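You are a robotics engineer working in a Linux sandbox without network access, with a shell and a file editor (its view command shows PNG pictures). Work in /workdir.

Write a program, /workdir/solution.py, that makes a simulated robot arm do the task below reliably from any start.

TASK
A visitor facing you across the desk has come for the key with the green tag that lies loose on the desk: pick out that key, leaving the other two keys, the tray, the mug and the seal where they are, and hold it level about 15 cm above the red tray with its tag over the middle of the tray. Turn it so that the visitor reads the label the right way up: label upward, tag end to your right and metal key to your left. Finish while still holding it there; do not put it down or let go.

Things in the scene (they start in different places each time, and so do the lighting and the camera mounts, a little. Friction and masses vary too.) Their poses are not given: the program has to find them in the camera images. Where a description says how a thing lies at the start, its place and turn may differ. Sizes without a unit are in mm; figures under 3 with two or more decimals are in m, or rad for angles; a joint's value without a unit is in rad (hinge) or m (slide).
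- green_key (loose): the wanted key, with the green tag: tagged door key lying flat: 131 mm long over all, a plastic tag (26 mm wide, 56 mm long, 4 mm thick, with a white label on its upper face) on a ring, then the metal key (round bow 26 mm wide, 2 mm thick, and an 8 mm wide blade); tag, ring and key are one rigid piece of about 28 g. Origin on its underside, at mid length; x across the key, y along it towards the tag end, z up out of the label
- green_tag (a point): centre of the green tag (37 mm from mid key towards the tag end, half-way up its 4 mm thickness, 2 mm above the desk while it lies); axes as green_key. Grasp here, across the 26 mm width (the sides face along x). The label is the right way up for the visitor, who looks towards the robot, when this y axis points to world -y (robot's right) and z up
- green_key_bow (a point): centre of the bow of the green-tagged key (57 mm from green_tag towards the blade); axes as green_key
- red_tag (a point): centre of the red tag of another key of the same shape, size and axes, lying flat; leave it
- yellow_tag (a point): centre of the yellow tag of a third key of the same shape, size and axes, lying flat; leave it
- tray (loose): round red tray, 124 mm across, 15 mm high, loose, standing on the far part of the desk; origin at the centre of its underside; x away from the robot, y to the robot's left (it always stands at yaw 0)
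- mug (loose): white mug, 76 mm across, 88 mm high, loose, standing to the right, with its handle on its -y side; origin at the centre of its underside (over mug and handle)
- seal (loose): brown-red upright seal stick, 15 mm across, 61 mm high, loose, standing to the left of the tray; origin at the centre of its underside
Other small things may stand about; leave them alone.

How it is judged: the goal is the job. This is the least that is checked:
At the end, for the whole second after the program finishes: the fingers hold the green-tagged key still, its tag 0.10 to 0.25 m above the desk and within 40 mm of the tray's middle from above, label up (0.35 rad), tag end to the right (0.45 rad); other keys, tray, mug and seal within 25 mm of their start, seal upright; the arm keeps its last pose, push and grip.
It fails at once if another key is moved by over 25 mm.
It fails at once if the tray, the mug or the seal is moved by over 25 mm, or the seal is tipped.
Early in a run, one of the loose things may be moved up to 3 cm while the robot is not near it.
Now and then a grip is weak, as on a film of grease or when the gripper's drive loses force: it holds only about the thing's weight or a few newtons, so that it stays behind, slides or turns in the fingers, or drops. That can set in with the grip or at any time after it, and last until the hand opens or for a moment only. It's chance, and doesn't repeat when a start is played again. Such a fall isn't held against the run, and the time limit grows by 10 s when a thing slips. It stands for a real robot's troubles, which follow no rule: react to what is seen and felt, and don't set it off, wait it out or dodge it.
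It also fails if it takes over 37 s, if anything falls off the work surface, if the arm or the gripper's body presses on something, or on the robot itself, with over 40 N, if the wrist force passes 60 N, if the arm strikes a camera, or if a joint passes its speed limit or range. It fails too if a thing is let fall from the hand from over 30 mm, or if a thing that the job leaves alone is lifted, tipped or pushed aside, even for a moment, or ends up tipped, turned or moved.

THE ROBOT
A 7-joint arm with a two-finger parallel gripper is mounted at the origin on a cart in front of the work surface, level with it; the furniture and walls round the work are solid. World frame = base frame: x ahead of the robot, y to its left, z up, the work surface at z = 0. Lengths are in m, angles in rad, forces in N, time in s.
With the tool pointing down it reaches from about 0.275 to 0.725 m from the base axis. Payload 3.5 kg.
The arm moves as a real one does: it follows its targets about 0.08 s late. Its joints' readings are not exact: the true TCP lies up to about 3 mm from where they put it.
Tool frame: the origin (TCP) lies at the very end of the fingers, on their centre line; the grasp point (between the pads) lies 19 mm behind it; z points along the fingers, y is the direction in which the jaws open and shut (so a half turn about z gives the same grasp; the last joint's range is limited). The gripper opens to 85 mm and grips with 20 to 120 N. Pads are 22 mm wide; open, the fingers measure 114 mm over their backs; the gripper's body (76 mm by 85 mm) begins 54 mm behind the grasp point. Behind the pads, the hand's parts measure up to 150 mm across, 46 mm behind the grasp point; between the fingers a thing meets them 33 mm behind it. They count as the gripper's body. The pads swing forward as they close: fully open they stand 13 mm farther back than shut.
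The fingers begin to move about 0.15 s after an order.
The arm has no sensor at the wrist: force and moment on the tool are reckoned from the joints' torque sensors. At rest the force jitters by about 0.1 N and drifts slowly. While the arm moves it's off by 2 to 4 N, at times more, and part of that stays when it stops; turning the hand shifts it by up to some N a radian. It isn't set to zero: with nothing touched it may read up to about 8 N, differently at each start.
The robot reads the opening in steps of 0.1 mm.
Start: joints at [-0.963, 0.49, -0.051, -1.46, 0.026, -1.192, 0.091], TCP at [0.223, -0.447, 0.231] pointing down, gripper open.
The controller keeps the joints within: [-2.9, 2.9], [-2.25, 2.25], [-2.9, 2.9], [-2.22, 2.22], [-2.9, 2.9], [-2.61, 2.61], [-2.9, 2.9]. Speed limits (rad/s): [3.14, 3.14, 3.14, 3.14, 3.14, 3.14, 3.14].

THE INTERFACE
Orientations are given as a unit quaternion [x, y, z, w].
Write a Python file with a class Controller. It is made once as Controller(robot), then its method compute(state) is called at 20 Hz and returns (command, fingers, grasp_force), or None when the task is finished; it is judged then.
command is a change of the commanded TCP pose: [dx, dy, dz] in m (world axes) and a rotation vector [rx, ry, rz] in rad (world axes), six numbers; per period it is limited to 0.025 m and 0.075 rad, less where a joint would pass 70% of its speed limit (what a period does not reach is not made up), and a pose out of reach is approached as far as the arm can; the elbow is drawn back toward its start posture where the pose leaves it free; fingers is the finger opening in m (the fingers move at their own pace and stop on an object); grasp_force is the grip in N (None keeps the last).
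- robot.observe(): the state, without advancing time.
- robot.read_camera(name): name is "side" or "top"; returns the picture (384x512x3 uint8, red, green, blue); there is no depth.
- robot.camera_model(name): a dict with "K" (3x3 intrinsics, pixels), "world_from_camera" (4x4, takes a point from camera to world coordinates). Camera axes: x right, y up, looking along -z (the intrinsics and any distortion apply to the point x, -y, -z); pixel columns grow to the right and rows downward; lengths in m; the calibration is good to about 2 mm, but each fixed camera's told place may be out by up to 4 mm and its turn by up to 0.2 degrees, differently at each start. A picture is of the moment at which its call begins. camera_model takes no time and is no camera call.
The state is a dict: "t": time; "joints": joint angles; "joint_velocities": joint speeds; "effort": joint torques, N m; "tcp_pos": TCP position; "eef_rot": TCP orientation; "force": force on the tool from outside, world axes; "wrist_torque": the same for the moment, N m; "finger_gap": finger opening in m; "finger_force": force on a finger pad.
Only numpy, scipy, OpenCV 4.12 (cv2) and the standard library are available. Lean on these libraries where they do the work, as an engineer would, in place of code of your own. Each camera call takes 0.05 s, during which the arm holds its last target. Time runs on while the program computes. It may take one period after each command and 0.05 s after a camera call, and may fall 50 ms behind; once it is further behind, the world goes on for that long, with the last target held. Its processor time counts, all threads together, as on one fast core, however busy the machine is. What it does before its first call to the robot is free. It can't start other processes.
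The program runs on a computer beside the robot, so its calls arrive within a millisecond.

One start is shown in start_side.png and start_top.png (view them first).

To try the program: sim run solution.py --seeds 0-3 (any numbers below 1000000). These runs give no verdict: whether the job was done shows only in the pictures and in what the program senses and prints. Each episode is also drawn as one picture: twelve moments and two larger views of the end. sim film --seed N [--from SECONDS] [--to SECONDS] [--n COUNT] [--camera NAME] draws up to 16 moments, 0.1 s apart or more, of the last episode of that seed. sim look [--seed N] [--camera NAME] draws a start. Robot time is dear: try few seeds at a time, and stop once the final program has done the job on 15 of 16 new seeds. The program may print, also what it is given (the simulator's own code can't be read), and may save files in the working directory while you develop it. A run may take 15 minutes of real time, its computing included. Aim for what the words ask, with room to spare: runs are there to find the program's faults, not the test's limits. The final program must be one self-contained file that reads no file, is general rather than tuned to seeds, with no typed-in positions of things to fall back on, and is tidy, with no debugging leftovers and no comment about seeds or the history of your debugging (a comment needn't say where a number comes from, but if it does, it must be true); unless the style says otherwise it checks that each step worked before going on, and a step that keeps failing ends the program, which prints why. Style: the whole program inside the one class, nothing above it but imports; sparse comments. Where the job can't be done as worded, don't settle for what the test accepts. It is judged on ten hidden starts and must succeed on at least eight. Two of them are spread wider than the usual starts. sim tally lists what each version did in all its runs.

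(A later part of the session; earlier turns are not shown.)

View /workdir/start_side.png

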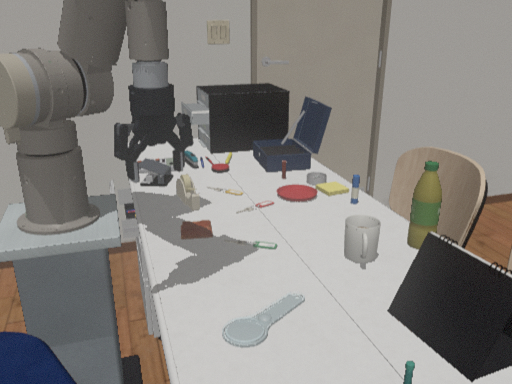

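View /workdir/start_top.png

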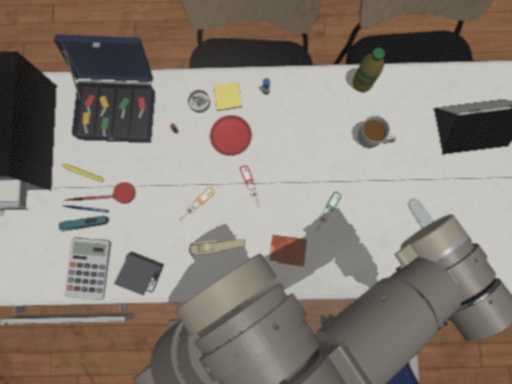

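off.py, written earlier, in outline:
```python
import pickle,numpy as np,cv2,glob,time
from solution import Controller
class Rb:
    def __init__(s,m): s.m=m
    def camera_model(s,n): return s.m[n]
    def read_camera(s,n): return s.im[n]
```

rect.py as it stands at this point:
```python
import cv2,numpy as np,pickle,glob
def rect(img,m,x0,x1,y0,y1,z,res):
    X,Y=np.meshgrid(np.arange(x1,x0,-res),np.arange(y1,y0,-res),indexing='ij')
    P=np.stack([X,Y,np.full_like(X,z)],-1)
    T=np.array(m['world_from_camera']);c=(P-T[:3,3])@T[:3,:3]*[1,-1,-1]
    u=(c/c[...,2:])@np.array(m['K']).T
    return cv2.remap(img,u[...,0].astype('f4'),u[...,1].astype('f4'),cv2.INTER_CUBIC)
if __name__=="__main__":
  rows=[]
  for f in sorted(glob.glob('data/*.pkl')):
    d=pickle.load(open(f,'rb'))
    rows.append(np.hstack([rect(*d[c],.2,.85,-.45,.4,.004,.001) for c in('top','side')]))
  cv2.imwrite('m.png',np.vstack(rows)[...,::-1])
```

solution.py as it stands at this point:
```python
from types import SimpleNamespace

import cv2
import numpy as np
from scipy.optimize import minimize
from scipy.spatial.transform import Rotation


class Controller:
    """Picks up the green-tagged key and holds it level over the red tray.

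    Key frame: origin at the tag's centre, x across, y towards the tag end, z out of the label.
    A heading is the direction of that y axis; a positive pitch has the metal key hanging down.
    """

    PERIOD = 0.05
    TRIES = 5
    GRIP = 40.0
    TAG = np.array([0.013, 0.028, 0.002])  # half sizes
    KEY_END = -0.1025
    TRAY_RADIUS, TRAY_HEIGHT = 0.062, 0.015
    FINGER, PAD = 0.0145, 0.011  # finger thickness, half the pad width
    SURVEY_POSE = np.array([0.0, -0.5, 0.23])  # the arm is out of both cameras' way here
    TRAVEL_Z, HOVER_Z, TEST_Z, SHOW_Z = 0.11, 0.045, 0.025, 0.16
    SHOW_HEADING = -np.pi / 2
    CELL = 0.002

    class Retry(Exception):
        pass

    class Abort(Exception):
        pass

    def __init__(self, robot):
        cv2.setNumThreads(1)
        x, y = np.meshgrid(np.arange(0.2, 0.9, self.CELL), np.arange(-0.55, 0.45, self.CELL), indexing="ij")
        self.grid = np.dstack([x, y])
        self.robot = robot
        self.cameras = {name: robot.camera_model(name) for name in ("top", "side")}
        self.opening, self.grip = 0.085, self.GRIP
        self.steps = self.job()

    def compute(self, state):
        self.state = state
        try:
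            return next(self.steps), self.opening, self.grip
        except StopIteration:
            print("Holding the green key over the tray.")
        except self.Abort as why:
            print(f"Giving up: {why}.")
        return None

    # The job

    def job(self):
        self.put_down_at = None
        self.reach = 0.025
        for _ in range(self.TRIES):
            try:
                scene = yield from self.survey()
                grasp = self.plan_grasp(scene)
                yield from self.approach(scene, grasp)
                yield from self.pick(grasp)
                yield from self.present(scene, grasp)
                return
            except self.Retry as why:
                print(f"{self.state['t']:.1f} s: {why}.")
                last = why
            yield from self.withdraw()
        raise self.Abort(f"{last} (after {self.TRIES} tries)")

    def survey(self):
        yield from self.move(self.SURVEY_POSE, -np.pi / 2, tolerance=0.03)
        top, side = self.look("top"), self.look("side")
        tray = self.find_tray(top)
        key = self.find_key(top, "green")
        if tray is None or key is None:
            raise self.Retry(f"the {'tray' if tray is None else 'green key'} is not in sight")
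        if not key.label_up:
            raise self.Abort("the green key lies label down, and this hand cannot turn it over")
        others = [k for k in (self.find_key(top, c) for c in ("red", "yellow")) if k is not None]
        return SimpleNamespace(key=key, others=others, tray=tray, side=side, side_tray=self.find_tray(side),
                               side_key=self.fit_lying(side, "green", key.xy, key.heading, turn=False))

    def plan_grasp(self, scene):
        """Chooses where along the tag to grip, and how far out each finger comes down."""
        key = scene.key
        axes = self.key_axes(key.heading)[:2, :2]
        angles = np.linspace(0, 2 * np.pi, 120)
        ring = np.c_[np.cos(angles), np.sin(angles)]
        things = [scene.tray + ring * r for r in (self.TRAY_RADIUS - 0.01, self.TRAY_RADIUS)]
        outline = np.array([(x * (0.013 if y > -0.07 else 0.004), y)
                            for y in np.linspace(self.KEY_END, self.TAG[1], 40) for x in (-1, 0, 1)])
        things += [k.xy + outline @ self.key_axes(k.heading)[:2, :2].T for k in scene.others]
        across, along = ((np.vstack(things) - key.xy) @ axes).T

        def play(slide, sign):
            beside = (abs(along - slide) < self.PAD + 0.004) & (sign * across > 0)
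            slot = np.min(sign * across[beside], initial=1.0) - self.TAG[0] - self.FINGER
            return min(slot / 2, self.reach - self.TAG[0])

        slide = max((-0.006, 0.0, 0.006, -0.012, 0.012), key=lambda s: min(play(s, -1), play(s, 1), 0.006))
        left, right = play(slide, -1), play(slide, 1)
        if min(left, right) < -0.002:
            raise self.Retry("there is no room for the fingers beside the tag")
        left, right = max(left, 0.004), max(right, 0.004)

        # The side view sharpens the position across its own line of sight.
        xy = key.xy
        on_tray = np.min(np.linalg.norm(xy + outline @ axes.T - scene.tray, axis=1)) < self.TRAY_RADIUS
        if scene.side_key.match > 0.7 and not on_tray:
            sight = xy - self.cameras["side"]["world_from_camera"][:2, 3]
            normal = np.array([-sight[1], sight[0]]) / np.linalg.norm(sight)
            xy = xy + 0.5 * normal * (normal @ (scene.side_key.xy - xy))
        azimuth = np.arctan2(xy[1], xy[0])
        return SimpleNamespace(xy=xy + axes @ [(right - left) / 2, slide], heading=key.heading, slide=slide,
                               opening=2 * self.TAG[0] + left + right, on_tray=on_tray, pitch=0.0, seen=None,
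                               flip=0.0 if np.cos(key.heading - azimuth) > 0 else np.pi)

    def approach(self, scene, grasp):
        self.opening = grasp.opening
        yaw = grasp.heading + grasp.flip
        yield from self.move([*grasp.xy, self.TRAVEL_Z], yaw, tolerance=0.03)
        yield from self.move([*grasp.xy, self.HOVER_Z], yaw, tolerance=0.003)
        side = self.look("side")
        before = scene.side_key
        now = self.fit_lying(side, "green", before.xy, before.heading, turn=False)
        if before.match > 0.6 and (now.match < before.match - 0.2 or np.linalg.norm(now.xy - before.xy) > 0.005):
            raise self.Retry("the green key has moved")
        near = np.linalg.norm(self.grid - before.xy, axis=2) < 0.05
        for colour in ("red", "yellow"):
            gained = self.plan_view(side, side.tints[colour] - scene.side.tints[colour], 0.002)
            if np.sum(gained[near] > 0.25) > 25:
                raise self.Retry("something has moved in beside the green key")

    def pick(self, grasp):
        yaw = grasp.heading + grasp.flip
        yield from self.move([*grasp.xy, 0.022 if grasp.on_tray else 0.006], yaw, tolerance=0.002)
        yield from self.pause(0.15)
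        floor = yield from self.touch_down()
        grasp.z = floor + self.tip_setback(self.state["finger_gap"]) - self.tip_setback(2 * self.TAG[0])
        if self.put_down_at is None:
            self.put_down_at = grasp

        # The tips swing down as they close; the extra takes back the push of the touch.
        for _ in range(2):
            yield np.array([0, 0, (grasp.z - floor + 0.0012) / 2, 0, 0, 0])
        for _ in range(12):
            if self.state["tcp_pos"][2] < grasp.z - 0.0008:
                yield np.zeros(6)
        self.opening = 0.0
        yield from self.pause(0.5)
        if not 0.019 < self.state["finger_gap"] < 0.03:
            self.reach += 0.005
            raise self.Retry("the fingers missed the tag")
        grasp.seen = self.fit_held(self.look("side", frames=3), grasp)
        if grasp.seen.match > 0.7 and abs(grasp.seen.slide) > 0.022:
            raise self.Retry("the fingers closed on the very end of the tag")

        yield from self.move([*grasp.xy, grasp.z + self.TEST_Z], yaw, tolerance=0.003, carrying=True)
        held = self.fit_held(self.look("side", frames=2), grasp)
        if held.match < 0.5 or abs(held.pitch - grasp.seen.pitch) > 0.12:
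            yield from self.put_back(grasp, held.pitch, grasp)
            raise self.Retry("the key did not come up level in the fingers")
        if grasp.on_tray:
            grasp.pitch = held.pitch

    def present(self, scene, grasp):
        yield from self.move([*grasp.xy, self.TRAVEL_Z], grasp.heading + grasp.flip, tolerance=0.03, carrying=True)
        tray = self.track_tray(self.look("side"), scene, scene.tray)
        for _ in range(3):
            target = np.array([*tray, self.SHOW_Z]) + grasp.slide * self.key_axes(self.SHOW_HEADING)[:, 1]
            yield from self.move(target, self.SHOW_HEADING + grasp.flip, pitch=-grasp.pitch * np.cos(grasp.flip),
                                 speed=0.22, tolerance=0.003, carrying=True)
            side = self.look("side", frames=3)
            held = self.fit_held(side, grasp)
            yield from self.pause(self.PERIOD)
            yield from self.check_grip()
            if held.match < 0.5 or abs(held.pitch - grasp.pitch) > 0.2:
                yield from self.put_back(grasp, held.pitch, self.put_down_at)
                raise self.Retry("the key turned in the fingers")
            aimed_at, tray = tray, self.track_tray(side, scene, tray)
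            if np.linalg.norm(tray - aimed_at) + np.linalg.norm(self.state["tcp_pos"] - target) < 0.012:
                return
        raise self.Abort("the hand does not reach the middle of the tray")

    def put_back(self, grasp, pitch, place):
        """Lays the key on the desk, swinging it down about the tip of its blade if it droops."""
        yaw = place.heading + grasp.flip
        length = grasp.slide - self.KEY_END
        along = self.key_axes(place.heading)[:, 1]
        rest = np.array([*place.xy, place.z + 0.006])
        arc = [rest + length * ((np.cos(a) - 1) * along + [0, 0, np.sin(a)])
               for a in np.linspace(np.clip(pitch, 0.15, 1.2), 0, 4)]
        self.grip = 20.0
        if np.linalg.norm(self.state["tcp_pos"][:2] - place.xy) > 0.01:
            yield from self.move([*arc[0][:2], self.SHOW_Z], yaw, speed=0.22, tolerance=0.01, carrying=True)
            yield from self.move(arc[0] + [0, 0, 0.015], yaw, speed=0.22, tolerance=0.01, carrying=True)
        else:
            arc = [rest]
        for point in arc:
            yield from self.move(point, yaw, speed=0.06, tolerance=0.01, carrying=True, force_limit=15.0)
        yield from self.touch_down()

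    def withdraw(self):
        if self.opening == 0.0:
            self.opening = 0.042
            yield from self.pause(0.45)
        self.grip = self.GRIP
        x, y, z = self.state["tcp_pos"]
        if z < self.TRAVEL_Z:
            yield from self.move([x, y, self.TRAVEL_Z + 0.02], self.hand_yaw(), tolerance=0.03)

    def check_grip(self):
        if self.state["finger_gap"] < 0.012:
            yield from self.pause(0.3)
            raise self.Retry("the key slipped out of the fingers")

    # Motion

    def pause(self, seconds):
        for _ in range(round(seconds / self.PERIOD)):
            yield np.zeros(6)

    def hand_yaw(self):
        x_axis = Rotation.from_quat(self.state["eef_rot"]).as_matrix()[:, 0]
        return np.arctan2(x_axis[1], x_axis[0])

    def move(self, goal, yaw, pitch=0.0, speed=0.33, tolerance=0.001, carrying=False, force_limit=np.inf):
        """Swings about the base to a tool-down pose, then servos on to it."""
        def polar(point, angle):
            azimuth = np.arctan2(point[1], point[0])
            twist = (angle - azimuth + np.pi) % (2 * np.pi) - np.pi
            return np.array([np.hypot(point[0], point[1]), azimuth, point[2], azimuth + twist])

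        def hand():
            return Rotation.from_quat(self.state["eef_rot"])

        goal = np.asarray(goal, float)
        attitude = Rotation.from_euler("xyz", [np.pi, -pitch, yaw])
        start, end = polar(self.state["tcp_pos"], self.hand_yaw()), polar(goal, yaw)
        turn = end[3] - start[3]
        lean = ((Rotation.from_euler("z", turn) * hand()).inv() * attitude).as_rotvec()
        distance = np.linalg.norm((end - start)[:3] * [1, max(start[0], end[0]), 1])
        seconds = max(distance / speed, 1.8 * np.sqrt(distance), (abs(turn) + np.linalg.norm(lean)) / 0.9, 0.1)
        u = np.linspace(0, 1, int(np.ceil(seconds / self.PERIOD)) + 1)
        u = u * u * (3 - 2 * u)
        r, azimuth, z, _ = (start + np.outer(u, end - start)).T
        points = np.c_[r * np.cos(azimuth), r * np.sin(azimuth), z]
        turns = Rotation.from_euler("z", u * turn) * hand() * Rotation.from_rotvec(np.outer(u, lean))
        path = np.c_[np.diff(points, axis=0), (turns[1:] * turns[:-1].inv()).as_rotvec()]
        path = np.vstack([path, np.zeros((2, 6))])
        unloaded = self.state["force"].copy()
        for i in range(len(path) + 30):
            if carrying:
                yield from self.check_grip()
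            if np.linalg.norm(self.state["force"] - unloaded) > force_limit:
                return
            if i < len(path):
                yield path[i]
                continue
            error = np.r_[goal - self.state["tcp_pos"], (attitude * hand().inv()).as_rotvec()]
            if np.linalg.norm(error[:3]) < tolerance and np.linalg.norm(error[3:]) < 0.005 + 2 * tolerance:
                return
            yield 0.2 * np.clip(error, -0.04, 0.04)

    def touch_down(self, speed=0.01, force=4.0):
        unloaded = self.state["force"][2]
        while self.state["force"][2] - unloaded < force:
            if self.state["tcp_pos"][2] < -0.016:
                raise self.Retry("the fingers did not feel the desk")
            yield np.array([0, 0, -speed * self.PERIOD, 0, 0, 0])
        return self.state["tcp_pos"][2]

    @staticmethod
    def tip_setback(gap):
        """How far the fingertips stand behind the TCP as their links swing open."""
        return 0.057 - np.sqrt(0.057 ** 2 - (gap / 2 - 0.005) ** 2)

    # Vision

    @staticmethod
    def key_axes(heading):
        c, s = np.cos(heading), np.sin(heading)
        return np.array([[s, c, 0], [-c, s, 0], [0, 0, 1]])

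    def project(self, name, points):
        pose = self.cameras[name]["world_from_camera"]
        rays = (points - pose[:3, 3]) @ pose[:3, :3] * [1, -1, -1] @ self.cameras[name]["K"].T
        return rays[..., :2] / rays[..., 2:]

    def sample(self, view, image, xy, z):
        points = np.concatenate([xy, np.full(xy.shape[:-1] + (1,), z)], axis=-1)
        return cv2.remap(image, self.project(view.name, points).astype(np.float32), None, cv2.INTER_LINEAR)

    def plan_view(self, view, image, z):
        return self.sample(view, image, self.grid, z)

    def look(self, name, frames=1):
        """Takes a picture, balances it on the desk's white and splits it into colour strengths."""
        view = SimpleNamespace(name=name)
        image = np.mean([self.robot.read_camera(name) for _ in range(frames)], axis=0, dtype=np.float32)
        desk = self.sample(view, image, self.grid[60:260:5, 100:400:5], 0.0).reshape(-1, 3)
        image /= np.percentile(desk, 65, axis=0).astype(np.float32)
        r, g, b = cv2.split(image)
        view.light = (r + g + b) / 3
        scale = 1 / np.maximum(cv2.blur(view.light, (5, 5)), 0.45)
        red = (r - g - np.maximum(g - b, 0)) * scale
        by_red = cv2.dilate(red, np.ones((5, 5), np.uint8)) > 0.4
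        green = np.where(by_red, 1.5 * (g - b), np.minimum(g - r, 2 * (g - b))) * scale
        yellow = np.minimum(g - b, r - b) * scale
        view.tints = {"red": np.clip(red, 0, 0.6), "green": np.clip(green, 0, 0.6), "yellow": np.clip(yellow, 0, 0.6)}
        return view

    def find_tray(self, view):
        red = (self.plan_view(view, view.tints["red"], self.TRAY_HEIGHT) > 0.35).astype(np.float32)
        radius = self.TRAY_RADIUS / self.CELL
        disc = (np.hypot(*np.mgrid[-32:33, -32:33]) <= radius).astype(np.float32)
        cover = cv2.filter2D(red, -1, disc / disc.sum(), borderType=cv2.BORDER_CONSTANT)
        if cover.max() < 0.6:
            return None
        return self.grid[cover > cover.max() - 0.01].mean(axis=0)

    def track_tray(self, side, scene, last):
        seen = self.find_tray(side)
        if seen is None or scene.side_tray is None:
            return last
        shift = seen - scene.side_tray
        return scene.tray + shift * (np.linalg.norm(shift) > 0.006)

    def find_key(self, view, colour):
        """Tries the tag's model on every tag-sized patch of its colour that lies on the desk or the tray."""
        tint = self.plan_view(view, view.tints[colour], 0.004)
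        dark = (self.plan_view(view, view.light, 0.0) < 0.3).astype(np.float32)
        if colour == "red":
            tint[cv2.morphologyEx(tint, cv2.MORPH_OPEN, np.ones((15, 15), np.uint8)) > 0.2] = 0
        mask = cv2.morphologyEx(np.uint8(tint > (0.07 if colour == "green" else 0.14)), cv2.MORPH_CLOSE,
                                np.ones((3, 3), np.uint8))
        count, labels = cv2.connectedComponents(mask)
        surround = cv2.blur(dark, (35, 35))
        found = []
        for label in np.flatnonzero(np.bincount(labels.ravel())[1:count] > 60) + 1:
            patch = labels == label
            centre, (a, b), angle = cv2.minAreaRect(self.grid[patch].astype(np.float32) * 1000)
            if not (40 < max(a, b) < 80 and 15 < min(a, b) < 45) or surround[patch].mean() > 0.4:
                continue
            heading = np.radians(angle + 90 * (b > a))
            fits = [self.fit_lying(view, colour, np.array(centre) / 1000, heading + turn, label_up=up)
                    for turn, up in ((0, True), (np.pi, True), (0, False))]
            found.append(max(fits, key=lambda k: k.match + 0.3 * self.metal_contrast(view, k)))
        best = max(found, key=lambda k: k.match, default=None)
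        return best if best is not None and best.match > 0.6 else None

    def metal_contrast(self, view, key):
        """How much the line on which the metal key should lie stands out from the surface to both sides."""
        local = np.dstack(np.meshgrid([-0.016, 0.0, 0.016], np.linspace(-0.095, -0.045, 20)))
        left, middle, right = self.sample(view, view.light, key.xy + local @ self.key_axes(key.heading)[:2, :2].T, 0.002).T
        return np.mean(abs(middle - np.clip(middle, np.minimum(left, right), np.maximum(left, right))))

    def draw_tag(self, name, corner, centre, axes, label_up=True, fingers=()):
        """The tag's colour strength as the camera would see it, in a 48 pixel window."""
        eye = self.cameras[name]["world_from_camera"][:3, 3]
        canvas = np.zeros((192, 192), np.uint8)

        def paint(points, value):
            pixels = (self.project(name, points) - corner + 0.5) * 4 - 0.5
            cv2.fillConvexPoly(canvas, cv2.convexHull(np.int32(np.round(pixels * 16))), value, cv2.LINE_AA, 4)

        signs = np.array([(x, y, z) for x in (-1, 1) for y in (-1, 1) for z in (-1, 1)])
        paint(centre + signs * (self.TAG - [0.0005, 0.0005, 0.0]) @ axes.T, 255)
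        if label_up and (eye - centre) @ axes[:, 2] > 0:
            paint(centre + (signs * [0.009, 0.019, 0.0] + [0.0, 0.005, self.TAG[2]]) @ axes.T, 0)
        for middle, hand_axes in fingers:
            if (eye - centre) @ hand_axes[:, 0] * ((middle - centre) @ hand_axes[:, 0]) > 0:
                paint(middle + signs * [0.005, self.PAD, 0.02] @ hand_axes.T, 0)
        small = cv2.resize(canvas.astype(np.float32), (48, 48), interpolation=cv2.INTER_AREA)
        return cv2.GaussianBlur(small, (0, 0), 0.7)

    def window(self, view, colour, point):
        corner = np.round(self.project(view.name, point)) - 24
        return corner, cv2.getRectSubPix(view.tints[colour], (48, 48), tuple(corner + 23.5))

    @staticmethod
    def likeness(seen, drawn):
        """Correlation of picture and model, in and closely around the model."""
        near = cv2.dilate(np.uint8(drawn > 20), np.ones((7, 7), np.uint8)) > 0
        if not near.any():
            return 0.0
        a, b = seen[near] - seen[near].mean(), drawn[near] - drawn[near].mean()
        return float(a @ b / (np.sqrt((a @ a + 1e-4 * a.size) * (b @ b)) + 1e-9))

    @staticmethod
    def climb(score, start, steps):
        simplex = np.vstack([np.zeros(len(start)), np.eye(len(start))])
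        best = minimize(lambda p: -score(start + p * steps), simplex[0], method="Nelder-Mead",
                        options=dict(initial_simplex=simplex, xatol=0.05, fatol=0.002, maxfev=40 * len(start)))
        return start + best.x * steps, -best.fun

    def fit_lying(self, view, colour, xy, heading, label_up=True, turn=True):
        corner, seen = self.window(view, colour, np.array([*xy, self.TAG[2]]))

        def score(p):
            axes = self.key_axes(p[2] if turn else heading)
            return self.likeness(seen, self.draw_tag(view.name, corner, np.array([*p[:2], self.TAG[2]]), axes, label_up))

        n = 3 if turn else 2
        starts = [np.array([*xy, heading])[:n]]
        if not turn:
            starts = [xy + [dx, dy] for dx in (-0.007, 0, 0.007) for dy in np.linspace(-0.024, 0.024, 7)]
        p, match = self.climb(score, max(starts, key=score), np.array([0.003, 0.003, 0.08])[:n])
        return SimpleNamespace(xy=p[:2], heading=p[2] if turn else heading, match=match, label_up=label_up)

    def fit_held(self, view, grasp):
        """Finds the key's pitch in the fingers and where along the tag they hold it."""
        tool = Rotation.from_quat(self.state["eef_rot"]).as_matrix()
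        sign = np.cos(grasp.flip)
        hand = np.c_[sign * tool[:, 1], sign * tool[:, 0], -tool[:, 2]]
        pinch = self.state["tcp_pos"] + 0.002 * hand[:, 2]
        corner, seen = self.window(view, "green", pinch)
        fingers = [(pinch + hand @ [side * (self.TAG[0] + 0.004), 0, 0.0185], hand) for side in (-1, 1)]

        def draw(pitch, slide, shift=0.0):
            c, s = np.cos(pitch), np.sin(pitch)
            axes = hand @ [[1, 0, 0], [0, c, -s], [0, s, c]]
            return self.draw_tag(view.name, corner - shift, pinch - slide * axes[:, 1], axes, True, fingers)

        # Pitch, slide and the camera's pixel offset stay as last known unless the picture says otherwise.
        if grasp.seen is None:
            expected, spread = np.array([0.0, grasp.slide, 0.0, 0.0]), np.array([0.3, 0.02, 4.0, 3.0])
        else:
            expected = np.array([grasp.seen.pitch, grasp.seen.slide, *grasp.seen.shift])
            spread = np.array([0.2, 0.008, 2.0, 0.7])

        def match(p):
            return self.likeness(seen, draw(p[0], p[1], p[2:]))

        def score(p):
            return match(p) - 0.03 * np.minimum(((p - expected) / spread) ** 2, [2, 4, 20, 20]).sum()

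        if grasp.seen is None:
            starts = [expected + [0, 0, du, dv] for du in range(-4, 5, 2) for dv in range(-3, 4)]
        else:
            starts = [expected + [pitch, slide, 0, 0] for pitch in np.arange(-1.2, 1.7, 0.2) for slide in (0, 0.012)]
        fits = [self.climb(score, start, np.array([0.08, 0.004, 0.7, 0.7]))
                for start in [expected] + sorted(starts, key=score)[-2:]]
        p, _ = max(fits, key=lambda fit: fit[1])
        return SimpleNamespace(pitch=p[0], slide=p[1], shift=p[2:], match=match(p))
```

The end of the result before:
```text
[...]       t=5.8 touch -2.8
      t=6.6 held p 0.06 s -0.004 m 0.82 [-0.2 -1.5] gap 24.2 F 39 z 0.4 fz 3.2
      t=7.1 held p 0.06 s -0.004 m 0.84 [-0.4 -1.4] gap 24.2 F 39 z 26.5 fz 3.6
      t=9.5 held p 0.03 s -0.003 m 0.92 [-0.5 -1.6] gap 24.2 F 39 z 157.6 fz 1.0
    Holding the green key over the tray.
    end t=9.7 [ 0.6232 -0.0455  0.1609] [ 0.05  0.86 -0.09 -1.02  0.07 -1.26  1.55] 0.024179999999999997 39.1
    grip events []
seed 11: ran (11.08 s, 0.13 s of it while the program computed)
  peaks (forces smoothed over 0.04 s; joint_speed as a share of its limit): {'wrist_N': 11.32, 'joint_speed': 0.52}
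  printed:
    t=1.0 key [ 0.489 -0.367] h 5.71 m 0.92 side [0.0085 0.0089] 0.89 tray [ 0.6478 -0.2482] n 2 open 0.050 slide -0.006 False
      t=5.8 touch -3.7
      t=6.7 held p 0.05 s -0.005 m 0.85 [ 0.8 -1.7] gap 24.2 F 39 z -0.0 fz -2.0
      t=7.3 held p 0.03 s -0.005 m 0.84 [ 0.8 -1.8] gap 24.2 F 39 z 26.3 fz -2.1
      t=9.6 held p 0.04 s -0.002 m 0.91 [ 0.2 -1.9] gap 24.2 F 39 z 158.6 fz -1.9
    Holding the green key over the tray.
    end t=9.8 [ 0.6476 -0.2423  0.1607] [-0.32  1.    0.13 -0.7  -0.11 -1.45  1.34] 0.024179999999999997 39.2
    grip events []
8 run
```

```bash
cd /workdir; cat > inj.sh <<'E'
# name seed condition gap ticks
cat solution.py wrap.txt > $1.py
cat >> $1.py <<F
    left=$5
    def INJECT(s,o):
        st=s.state; x,y,z=st['tcp_pos']
        if o[1]==0 and s.left>0 and (s.left<$5 or ($3)):
            if s.left==$5: print('INJECT',round(st['t'],2),st['tcp_pos'])
            s.left-=1; return o[0],$4,o[2]
        return o
F
sim run $1.py --seeds $2
E
bash inj.sh iA 10 "z>0.002" 0.0265 8
bash inj.sh iB 11 "z>0.125" 0.0265 6
bash inj.sh iC 5 "z>0.155" 0.0265 6
bash inj.sh iD 4 "z>0.125" 0.0260 12
```

```text
seed 10: ran (21.0 s, 0.35 s of it while the program computed)
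  peaks (forces smoothed over 0.04 s; joint_speed as a share of its limit): {'wrist_N': 15.41, 'joint_speed': 0.52}
  printed:
    t=1.0 key [ 0.4683 -0.1902] h 5.91 m 0.92 side [-0.      0.0085] 0.88 tray [ 0.6234 -0.051 ] n 2 open 0.046 slide -0.006 False
      t=5.8 touch -2.8
      t=6.6 held p 0.06 s -0.004 m 0.82 [-0.2 -1.5] gap 24.2 F 39 z 0.4 fz 3.2
    INJECT 6.92 [ 0.4605 -0.1841  0.0065]
      t=7.1 held p 0.11 s -0.004 m 0.67 [-0.4 -0.8] gap 26.4 F 0 z 26.5 fz 3.6
    8.0 s: the key slipped out of the fingers.
    t=10.8 key [ 0.4699 -0.1858] h 5.92 m 0.92 side [0.0004 0.0084] 0.86 tray [ 0.6237 -0.0509] n 2 open 0.048 slide -0.006 False
      t=15.7 touch -3.2
      t=16.5 held p 0.06 s -0.003 m 0.82 [-0.2 -1.5] gap 24.2 F 39 z 0.1 fz 2.0
      t=17.1 held p 0.06 s -0.004 m 0.85 [-0.2 -1.4] gap 24.2 F 39 z 25.8 fz 2.1
      t=19.5 held p 0.03 s -0.003 m 0.91 [-0.6 -1.6] gap 24.2 F 39 z 157.6 fz 2.9
    Holding the green key over the tray.
    end t=19.7 [ 0.6235 -0.0454  0.1609] [ 0.06  0.87 -0.09 -1.01  0.08 -1.26  1.54] 0.024179999999999997 39.1
    grip events [(7.12, 26.4, 0)]
seed 10 drawn, picture: /workdir/pics/film_18_10.png
1 run
seed 11: ran (15.61 s, 0.66 s of it while the program computed)
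  peaks (forces smoothed over 0.04 s; joint_speed as a share of its limit): {'wrist_N': 11.32, 'joint_speed': 0.52}
  printed:
    t=1.0 key [ 0.489 -0.367] h 5.71 m 0.92 side [0.0085 0.0089] 0.89 tray [ 0.6478 -0.2482] n 2 open 0.050 slide -0.006 False
      t=5.8 touch -3.7
      t=6.7 held p 0.05 s -0.005 m 0.85 [ 0.9 -1.7] gap 24.2 F 39 z -0.0 fz -2.0
      t=7.3 held p 0.03 s -0.005 m 0.84 [ 0.8 -1.8] gap 24.2 F 39 z 26.3 fz -2.2
    INJECT 8.67 [ 0.5471 -0.3254  0.1252]
    9.6 s: the key slipped out of the fingers.
    12.8 s: there is no room for the fingers beside the tag.
    13.2 s: there is no room for the fingers beside the tag.
    13.6 s: there is no room for the fingers beside the tag.
    14.0 s: there is no room for the fingers beside the tag.
    Giving up: there is no room for the fingers beside the tag (after 5 tries).
    end t=14.0 [ 0.0002 -0.4997  0.2288] [-1.4   0.51 -0.08 -1.45  0.04 -1.19  0.08] 0.04199 0.0
    grip events [(8.87, 26.4, 0)]
seed 11 drawn, picture: /workdir/pics/film_19_11.png
1 run
seed 5: ran (24.61 s, 0.21 s of it while the program computed)
  peaks (forces smoothed over 0.04 s; joint_speed as a share of its limit): {'wrist_N': 8.27, 'joint_speed': 0.38}
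  printed:
    t=1.0 key [ 0.5777 -0.0493] h 5.26 m 0.91 side [0.002  0.0106] 0.83 tray [ 0.6638 -0.1297] n 2 open 0.050 slide -0.006 False
      t=6.5 touch -3.5
      t=7.3 held p -0.01 s -0.007 m 0.82 [-1.1 -1.9] gap 24.2 F 39 z -0.0 fz -1.5
      t=7.9 held p -0.03 s -0.007 m 0.86 [-1.1 -1.8] gap 24.2 F 39 z 26.9 fz -1.7
    INJECT 9.45 [ 0.6625 -0.1247  0.1551]
      t=9.7 held p -0.60 s -0.010 m 0.30 [-0.7 -1.6] gap 26.5 F 0 z 159.0 fz -0.6
    10.5 s: the key slipped out of the fingers.
    t=13.8 key [ 0.6757 -0.1221] h 5.10 m 0.91 side [0.011  0.0327] 0.86 tray [ 0.6642 -0.1307] n 2 open 0.042 slide 0.006 True
      t=20.1 touch 8.0
      t=21.1 held p -0.05 s 0.004 m 0.88 [-0.8 -1.6] gap 24.2 F 39 z 10.0 fz 0.2
      t=21.8 held p -0.05 s 0.004 m 0.84 [-0.9 -1.7] gap 24.2 F 39 z 36.6 fz -1.6
      t=23.1 held p -0.06 s 0.006 m 0.82 [-1.1 -1.6] gap 24.2 F 39 z 157.2 fz -1.5
    Holding the green key over the tray.
    end t=23.3 [ 0.663  -0.1364  0.1569] [-0.15  0.93  0.14 -0.85 -0.17 -1.37  1.54] 0.024179999999999997 39.2
    grip events [(9.65, 26.4, 0)]
seed 5 drawn, picture: /workdir/pics/film_20_5.png
1 run
seed 4: ran (27.13 s, 0.18 s of it while the program computed)
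  peaks (forces smoothed over 0.04 s; joint_speed as a share of its limit): {'wrist_N': 11.6, 'joint_speed': 0.43}
  printed:
    t=1.0 key [ 0.483  -0.1765] h 5.50 m 0.93 side [ 0.0033 -0.0015] 0.85 tray [0.624 0.109] n 2 open 0.042 slide -0.012 False
      t=5.7 touch -2.3
      t=6.5 held p 0.00 s -0.012 m 0.90 [0. 0.] gap 24.2 F 39 z 0.1 fz -1.1
      t=7.1 held p 0.00 s -0.012 m 0.89 [-0.3  0.1] gap 24.2 F 39 z 26.2 fz -1.5
    INJECT 8.74 [ 0.5538 -0.0713  0.1268]
    9.9 s: the key slipped out of the fingers.
    t=14.0 key [ 0.5751 -0.017 ] h 1.32 m 0.91 side [ 0.0027 -0.0002] 0.79 tray [0.624 0.109] n 2 open 0.050 slide -0.006 False
      t=20.1 touch -3.4
      t=20.8 held p -0.09 s 0.001 m 0.84 [-0.5  0.3] gap 23.7 F 40 z 1.2 fz 7.6
      t=21.4 held p -0.04 s 0.000 m 0.78 [-0.8  0.2] gap 23.7 F 39 z 26.2 fz -0.4
      t=25.6 held p -0.02 s -0.001 m 0.91 [-0.1  0.4] gap 23.7 F 39 z 157.9 fz -1.9
    Holding the green key over the tray.
    end t=25.8 [0.6233 0.1148 0.1588] [ 0.34  0.92 -0.16 -0.95  0.14 -1.29  1.77] 0.023659999999999997 39.2
    grip events [(8.94, 26.0, 1)]
seed 4 drawn, picture: /workdir/pics/film_21_4.png
1 run
```

View /workdir/pics/film_19_11.png

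```bash
cd /workdir; cat > tops.py <<'E'
import sys
from off import *
from rect import rect
fs=sorted(glob.glob('data/run_*'));T=[]
for i in sys.argv[1:]:
    log,pics,m=pickle.load(open(fs[int(i)],'rb'));rb=Rb(m);c=Controller(rb)
    ix=[j for j,p in enumerate(pics) if p[0]=='top']
    rb.im={'top':pics[ix[0]][1]};t=c.find_tray(c.look('top'))
    T.append(np.vstack([rect(pics[j][1],m[pics[j][0]],t[0]-.22,t[0]+.13,t[1]-.19,t[1]+.19,.004,.001)[:350,:380] for j in(ix[0],ix[-1],ix[-1]+1)]))
cv2.imwrite('m.png',np.hstack(T)[...,::-1])
E
python3 tops.py -3 -2 -1
```

View /workdir/m.png

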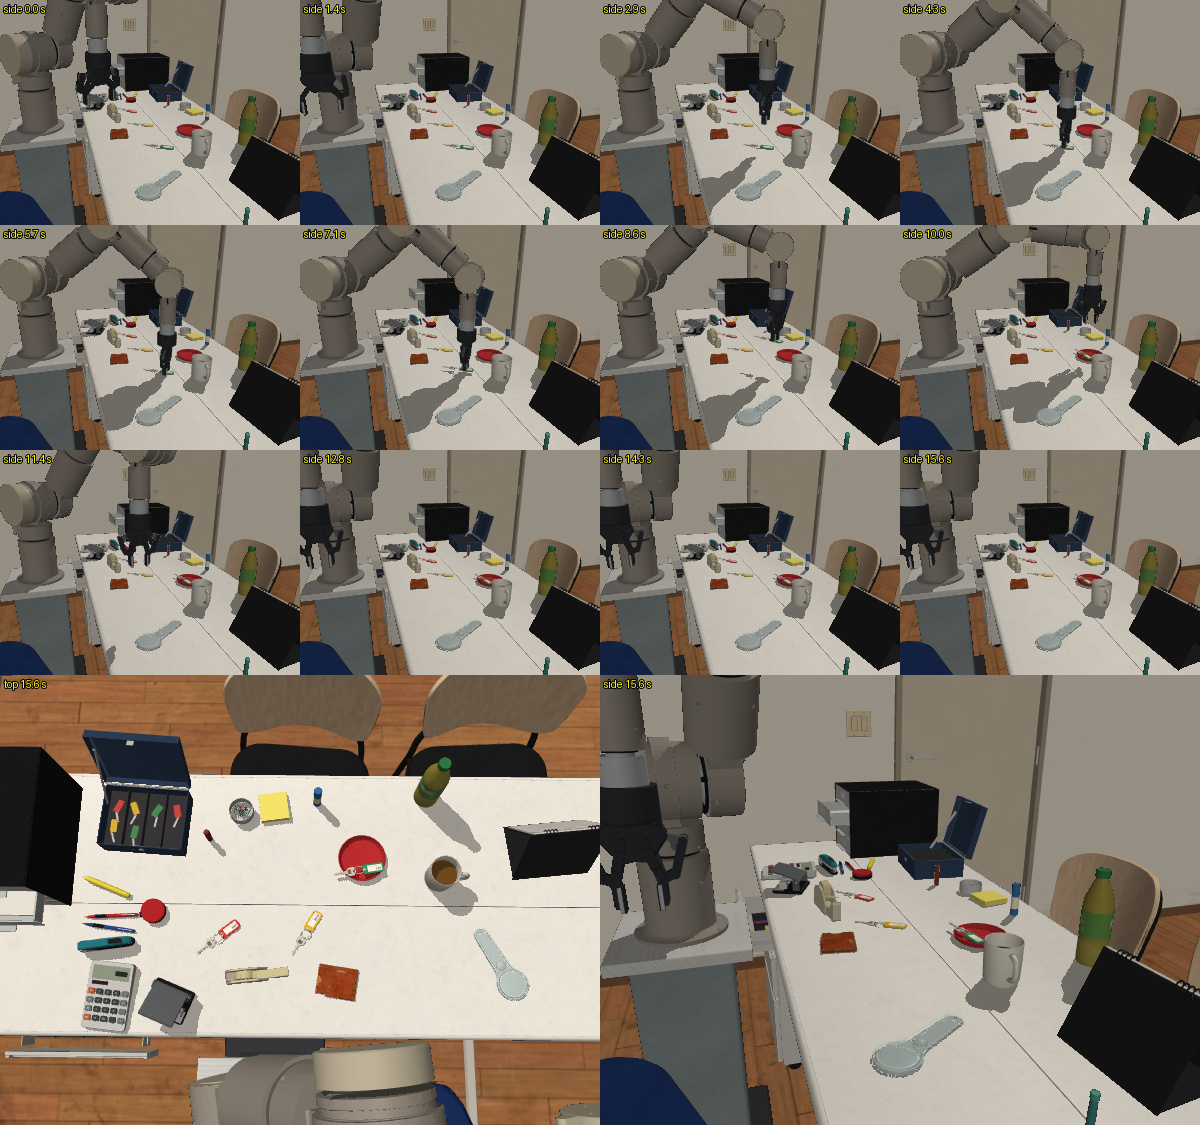

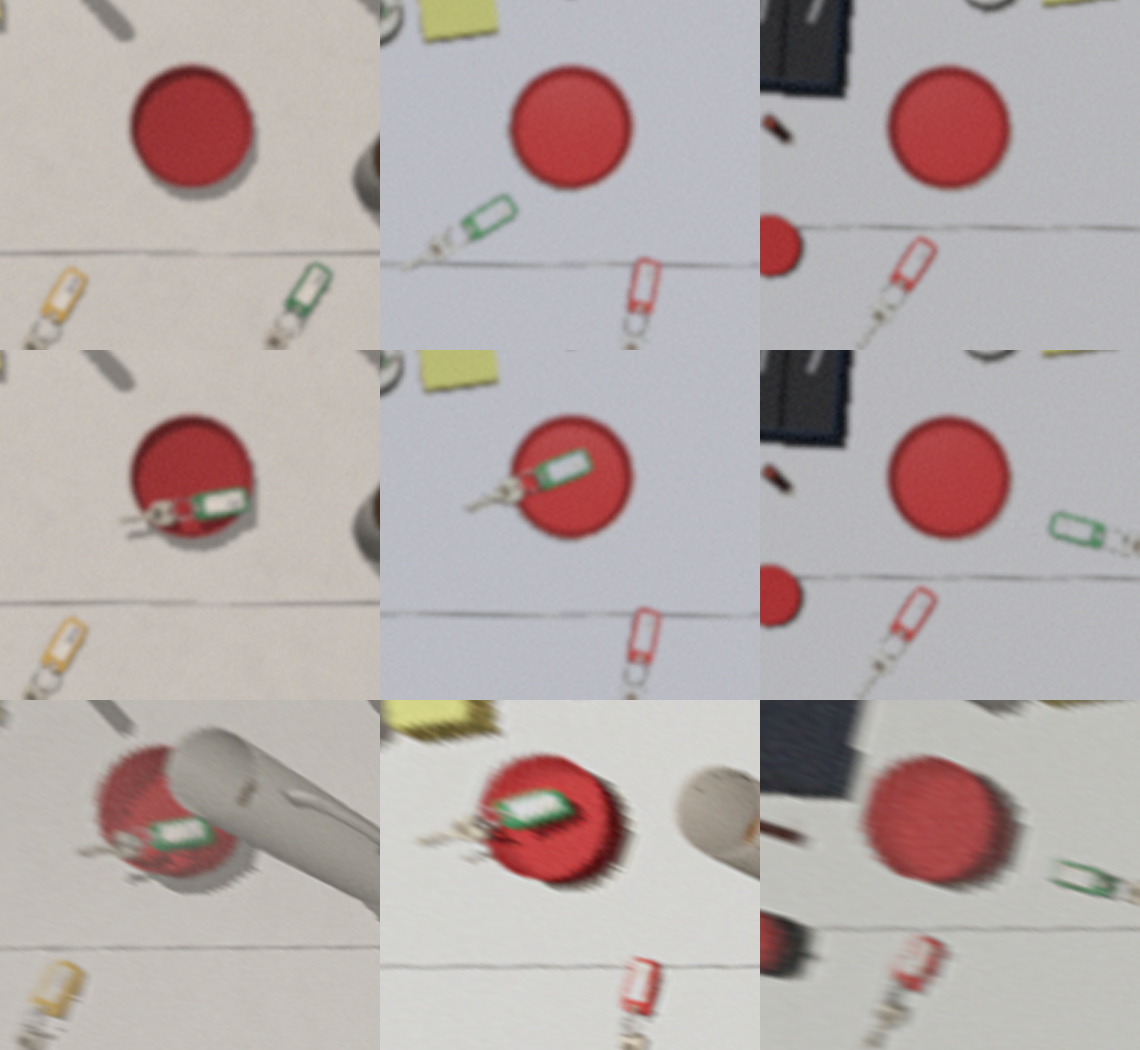

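```bash
cd /workdir; python3 - <<'E'
s=open('solution.py').read()
a=s.index("    def job(self");b=s.index("    def withdraw")
s=s[:a]+'''    def job(self):
        for _ in range(self.TRIES):
            try:
                scene = yield from self.survey()
                grasp = self.plan_grasp(scene)
                yield from self.approach(scene, grasp)
                yield from self.pick(grasp)
                yield from self.present(scene, grasp)
                return
            except self.Retry as why:
                print(f"{self.state['t']:.1f} s: {why}.")
                last = why
            yield from self.withdraw()
        raise self.Abort(f"{last} (after {self.TRIES} tries)")

    def survey(self):
        yield from self.move(self.SURVEY_POSE, -np.pi / 2, tolerance=0.03)
        top, side = self.look("top"), self.look("side")
        tray = self.find_tray(top)
        key = self.find_key(top, "green")
        if tray is None or key is None:
            raise self.Retry(f"the {'tray' if tray is None else 'green key'} is not in sight")
        if not key.label_up:
            raise self.Abort("the green key lies label down, and I cannot turn it over")
        others = [k for k in (self.find_key(top, c) for c in ("red", "yellow")) if k is not None]
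        return SimpleNamespace(key=key, others=others, tray=tray, side=side, side_tray=self.find_tray(side),
                               side_key=self.fit_lying(side, "green", key.xy, key.heading, turn=False))

    def key_outline(self, key):
        local = [(x * (self.TAG[0] if y > -0.07 else 0.004), y)
                 for y in np.linspace(self.KEY_END, self.TAG[1], 40) for x in (-1, 0, 1)]
        return key.xy + local @ self.key_axes(key.heading)[:2, :2].T

    def plan_grasp(self, scene):
        key, xy = scene.key, scene.key.xy
        axes = self.key_axes(key.heading)[:2, :2]
        on_tray = np.linalg.norm(self.key_outline(key) - scene.tray, axis=1).min() < self.TRAY_RADIUS - 0.004
        if on_tray and np.linalg.norm(xy - scene.tray) < self.TRAY_RADIUS + 0.015:
            eye = self.cameras["top"]["world_from_camera"][:3, 3]
            xy = xy + (eye[:2] - xy) * self.TRAY_HEIGHT / eye[2]
        elif scene.side_key.match > 0.7:
            # The side view sharpens the position across its own line of sight.
            sight = xy - self.cameras["side"]["world_from_camera"][:2, 3]
            normal = np.array([-sight[1], sight[0]]) / np.linalg.norm(sight)
            xy = xy + 0.5 * normal * (normal @ (scene.side_key.xy - xy))

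        angles = np.linspace(0, 2 * np.pi, 120)
        rim = [scene.tray + r * np.c_[np.cos(angles), np.sin(angles)] for r in self.TRAY_RADIUS - np.array([0, 0.006])]
        keys = [np.empty((0, 2))] + [self.key_outline(k) for k in scene.others]
        room = self.finger_room((np.vstack(keys + rim) - key.xy) @ axes)
        over_rim = room is None and on_tray and self.desk_grasp is not None
        if over_rim:
            room = self.finger_room((np.vstack(keys) - key.xy) @ axes)
        if room is None:
            raise self.Retry("there is no room for the fingers beside the tag")
        slide, left, right = room
        twist = (key.heading - np.arctan2(xy[1], xy[0]) + np.pi) % (2 * np.pi) - np.pi
        return SimpleNamespace(xy=xy + axes @ [(right - left) / 2, slide], heading=key.heading, slide=slide,
                               opening=2 * self.TAG[0] + left + right, on_tray=on_tray, over_rim=over_rim,
                               flip=0.0 if -2.4 < twist < 1.6 else np.pi, pitch=0.0, seen=None)

    def finger_room(self, obstacles):
        """Where along the tag to grip and each finger's play beside it, given points in the key frame."""
        across, along = obstacles.T

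        def play(slide, sign):
            beside = (abs(along - slide) < self.PAD + 0.004) & (sign * across > 0)
            slot = np.min(sign * across[beside], initial=1.0) - self.TAG[0] - self.FINGER
            return min(slot / 2, self.play)

        slide = max((-0.006, 0.0, 0.006, -0.012, 0.012), key=lambda s: min(play(s, -1), play(s, 1), 0.006))
        left, right = play(slide, -1), play(slide, 1)
        return (slide, max(left, 0.004), max(right, 0.004)) if min(left, right) > -0.002 else None

    def approach(self, scene, grasp):
        self.opening = grasp.opening
        yaw = grasp.heading + grasp.flip
        yield from self.move([*grasp.xy, self.TRAVEL_Z], yaw, tolerance=0.03)
        yield from self.move([*grasp.xy, self.HOVER_Z], yaw, tolerance=0.003)
        if self.doubted_xy is not None and np.linalg.norm(scene.key.xy - self.doubted_xy) < 0.003:
            return  # a second survey has already confirmed this place
        change = self.change_near_key(self.look("side"), scene)
        if change:
            self.doubted_xy = scene.key.xy
            raise self.Retry(change)

    def change_near_key(self, side, scene):
        before = scene.side_key
        now = self.fit_lying(side, "green", before.xy, before.heading, turn=False)
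        if before.match > 0.6 and (now.match < before.match - 0.2 or np.linalg.norm(now.xy - before.xy) > 0.005):
            return "the green key has moved"
        near = np.linalg.norm(self.grid - before.xy, axis=2) < 0.05
        for colour in ("red", "yellow"):
            gained = self.plan_view(side, side.tints[colour] - scene.side.tints[colour], self.TAG[2])
            if np.sum(gained[near] > 0.25) > 25:
                return "something has moved in beside the green key"
        return None

    def lower(self, grasp):
        """Brings the fingers to the height at which their tips just clear the surface once closed on the tag."""
        yaw = grasp.heading + grasp.flip
        if grasp.over_rim:
            grasp.z = self.desk_grasp.z + self.TRAY_HEIGHT + 0.0005
            yield from self.move([*grasp.xy, grasp.z], yaw, speed=0.03, force_limit=15.0)
            return
        yield from self.move([*grasp.xy, 0.022 if grasp.on_tray else 0.006], yaw, tolerance=0.002, force_limit=15.0)
        yield from self.pause(0.15)
        floor = yield from self.touch_down()
        grasp.z = floor + self.tip_setback(self.state["finger_gap"]) - self.tip_setback(2 * self.TAG[0])
        overtravel = 0.0012
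        for _ in range(2):
            yield np.array([0, 0, (grasp.z - floor + overtravel) / 2, 0, 0, 0])
        for _ in range(12):
            if self.state["tcp_pos"][2] < grasp.z - 0.0008:
                yield np.zeros(6)

    def pick(self, grasp):
        yield from self.lower(grasp)
        self.opening = 0.0
        yield from self.pause(0.5)
        if not 0.019 < self.state["finger_gap"] < 0.03:
            self.play += 0.005
            raise self.Retry("the fingers missed the tag")
        if not grasp.on_tray:
            self.desk_grasp = grasp
        grasp.seen = self.fit_held(self.look("side", frames=3), grasp)
        if grasp.seen.match > 0.7 and abs(grasp.seen.slide) > 0.022:
            raise self.Retry("the fingers closed on the very end of the tag")

        yield from self.move([*grasp.xy, grasp.z + self.TEST_Z], grasp.heading + grasp.flip,
                             tolerance=0.003, carrying=True)
        held = self.fit_held(self.look("side", frames=2), grasp)
        yield from self.confirm_hold(grasp, held, grasp.seen.pitch, 0.12, grasp)
        if grasp.on_tray:
            grasp.pitch = held.pitch

    def present(self, scene, grasp):
        yield from self.move([*grasp.xy, self.TRAVEL_Z], grasp.heading + grasp.flip, tolerance=0.03, carrying=True)
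        tray = scene.tray
        for _ in range(3):
            target = np.array([*tray, self.SHOW_Z]) + grasp.slide * self.key_axes(self.SHOW_HEADING)[:, 1]
            yield from self.move(target, self.SHOW_HEADING + grasp.flip, pitch=-grasp.pitch * np.cos(grasp.flip),
                                 speed=0.22, tolerance=0.003, carrying=True)
            side = self.look("side", frames=3)
            aimed_at, tray = tray, self.track_tray(side, scene, tray)
            yield from self.confirm_hold(grasp, self.fit_held(side, grasp), grasp.pitch, 0.2, self.desk_grasp or grasp)
            if max(np.linalg.norm(tray - aimed_at), np.linalg.norm(self.state["tcp_pos"] - target)) < 0.008:
                return
        raise self.Abort("the hand does not reach the middle of the tray")

    def confirm_hold(self, grasp, held, pitch, tolerance, place):
        """Lays the key down for a fresh grip unless it looks and feels firmly held at the given pitch."""
        yield from self.pause(self.PERIOD)
        yield from self.check_grip()
        if held.match < 0.5 or abs(held.pitch - pitch) > tolerance or abs(held.slide - grasp.seen.slide) > 0.018:
            fault = "the key has shifted in the fingers"
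        elif self.state["finger_force"] < self.GRIP / 4:
            fault = "the grip is weak"
        else:
            return
        yield from self.put_back(grasp, held.pitch, place)
        raise self.Retry(fault)

    def put_back(self, grasp, pitch, place):
        """Lays the key where it was picked up, swinging it down about the tip of its blade if it droops."""
        yaw = place.heading + place.flip
        along = self.key_axes(yaw - grasp.flip)[:, 1]
        rest = np.array([*place.xy, place.z + 0.006])
        if grasp.flip != place.flip:
            rest += along * -(self.KEY_END + self.TAG[1])
        arc = [rest]
        self.grip = 20.0
        if self.state["tcp_pos"][2] > self.TRAVEL_Z:
            arc = [rest + (grasp.slide - self.KEY_END) * ((np.cos(a) - 1) * along + [0, 0, np.sin(a)])
                   for a in np.linspace(np.clip(pitch, 0.15, 1.2), 0, 4)]
            for z in (self.SHOW_Z, arc[0][2] + 0.015):
                yield from self.move([*arc[0][:2], z], yaw, speed=0.22, tolerance=0.01, carrying=True)
        for point in arc:
            yield from self.move(point, yaw, speed=0.06, tolerance=0.01, carrying=True, force_limit=15.0)
        yield from self.touch_down()

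'''+s[b:]
s=s.replace('''        self.steps = self.job()''','''        self.play = 0.012  # between each open finger and the tag
        self.desk_grasp = self.doubted_xy = None
        self.steps = self.job()''')
s=s.replace("for dv in range(-3, 4)]","for dv in range(-7, 4)]").replace("cover.max() < 0.6","cover.max() < 0.45")
open('solution.py','w').write(s)
w=open('wrap.txt').read()
w+='''    def change_near_key(s, side, sc):
        b=sc.side_key; n=s.fit_lying(side,'green',b.xy,b.heading,turn=False); print('  hover d',(n.xy-b.xy)*1e3,'%.2f->%.2f'%(b.match,n.match)); return super().change_near_key(side,sc)
'''
open('wrap.txt','w').write(w)
E
bash inj.sh iB 11 "z>0.125" 0.0265 6
bash inj.sh iD 10 "z>0.15" 0.0258 8
cat solution.py wrap.txt > iF.py; cat >> iF.py <<'E'
    def present(s,sc,g):
        sc.tray=sc.tray+[0.04,0]; yield from super().present(sc,g)
E
sim run iF.py --seeds 1
```

```text
seed 11: ran (21.57 s, 0.27 s of it while the program computed)
  peaks (forces smoothed over 0.04 s; joint_speed as a share of its limit): {'wrist_N': 11.32, 'joint_speed': 0.52}
  printed:
    t=1.0 key [ 0.489 -0.367] h 5.71 m 0.92 side [0.0085 0.0089] 0.89 tray [ 0.6478 -0.2482] n 2 open 0.050 slide -0.006 False
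      hover d [ 0.0427 -0.2516] 0.89->0.89
      t=5.8 touch -3.7
      t=6.7 held p 0.05 s -0.005 m 0.85 [ 0.9 -1.7] gap 24.2 F 39 z -0.0 fz -2.0
      t=7.3 held p 0.03 s -0.005 m 0.84 [ 0.8 -1.8] gap 24.2 F 39 z 26.3 fz -2.2
    INJECT 8.67 [ 0.5476 -0.3258  0.1264]
    9.6 s: the key slipped out of the fingers.
    t=12.8 key [ 0.625  -0.2774] h 4.91 m 0.90 side [ 0.0257 -0.0073] 0.31 tray [ 0.6477 -0.248 ] n 2 open 0.050 slide -0.006 True
      hover d [ 2.5166 -0.6387] 0.31->0.34
      t=18.1 held p 0.00 s -0.006 m 0.92 [ 0.2 -1.7] gap 24.0 F 40 z 14.9 fz 0.4
      t=18.8 held p 0.01 s -0.007 m 0.93 [ 0.1 -1.6] gap 24.0 F 39 z 41.4 fz -1.5
      t=20.1 held p 0.03 s -0.006 m 0.89 [-0.4 -1.4] gap 24.0 F 39 z 159.1 fz -1.4
    Holding the green key over the tray.
    end t=20.3 [ 0.6465 -0.2417  0.1577] [-0.37  0.97  0.25 -0.75 -0.19 -1.45  1.37] 0.02405 39.3
    grip events [(8.87, 26.4, 0)]
seed 11 drawn, picture: /workdir/pics/film_22_11.png
1 run
seed 10: ran (11.01 s, 0.16 s of it while the program computed)
  peaks (forces smoothed over 0.04 s; joint_speed as a share of its limit): {'wrist_N': 14.18, 'joint_speed': 0.51}
  printed:
    t=1.0 key [ 0.4683 -0.1902] h 5.91 m 0.92 side [-0.      0.0085] 0.88 tray [ 0.6234 -0.051 ] n 2 open 0.046 slide -0.006 False
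      hover d [-0.6745 -0.8752] 0.88->0.84
      t=5.8 touch -2.8
      t=6.6 held p 0.06 s -0.004 m 0.82 [-0.2 -1.5] gap 24.2 F 39 z 0.4 fz 3.3
      t=7.1 held p 0.06 s -0.004 m 0.84 [-0.4 -1.4] gap 24.2 F 39 z 26.5 fz 3.5
    INJECT 9.06 [ 0.6061 -0.064   0.1513]
      t=9.5 held p 0.04 s -0.004 m 0.91 [-0.6 -1.7] gap 25.9 F 6 z 157.6 fz 0.9
    Holding the green key over the tray.
    end t=9.7 [ 0.6233 -0.0455  0.1609] [ 0.05  0.86 -0.09 -1.02  0.07 -1.26  1.55] 0.024179999999999997 39.6
    grip events [(9.26, 25.7, 7)]
seed 10 drawn, picture: /workdir/pics/film_23_10.png
1 run
seed 1: ran (11.32 s, 0.12 s of it while the program computed)
  peaks (forces smoothed over 0.04 s; joint_speed as a share of its limit): {'wrist_N': 14.67, 'joint_speed': 0.69}
  printed:
    t=1.0 key [ 0.4346 -0.2423] h 6.08 m 0.91 side [ 0.0046 -0.0077] 0.87 tray [ 0.6873 -0.1338] n 2 open 0.050 slide -0.006 False
      hover d [-0.3619 -0.4069] 0.87->0.89
      t=5.7 touch -3.5
      t=6.5 held p 0.05 s -0.002 m 0.88 [1.8 0.4] gap 24.0 F 39 z 0.5 fz -1.4
      t=7.0 held p 0.06 s -0.002 m 0.88 [2.  0.5] gap 24.0 F 39 z 26.3 fz 0.3
      t=9.8 held p 0.05 s -0.000 m 0.86 [1.5 0.4] gap 24.0 F 39 z 159.2 fz -1.1
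    Holding the green key over the tray.
    end t=10.0 [ 0.7274 -0.1283  0.1617] [-0.22  1.12  0.63 -0.36 -0.57 -1.72  1.56] 0.02405 39.1
    grip events []
seed 1 drawn, picture: /workdir/pics/film_24_1.png
1 run
```

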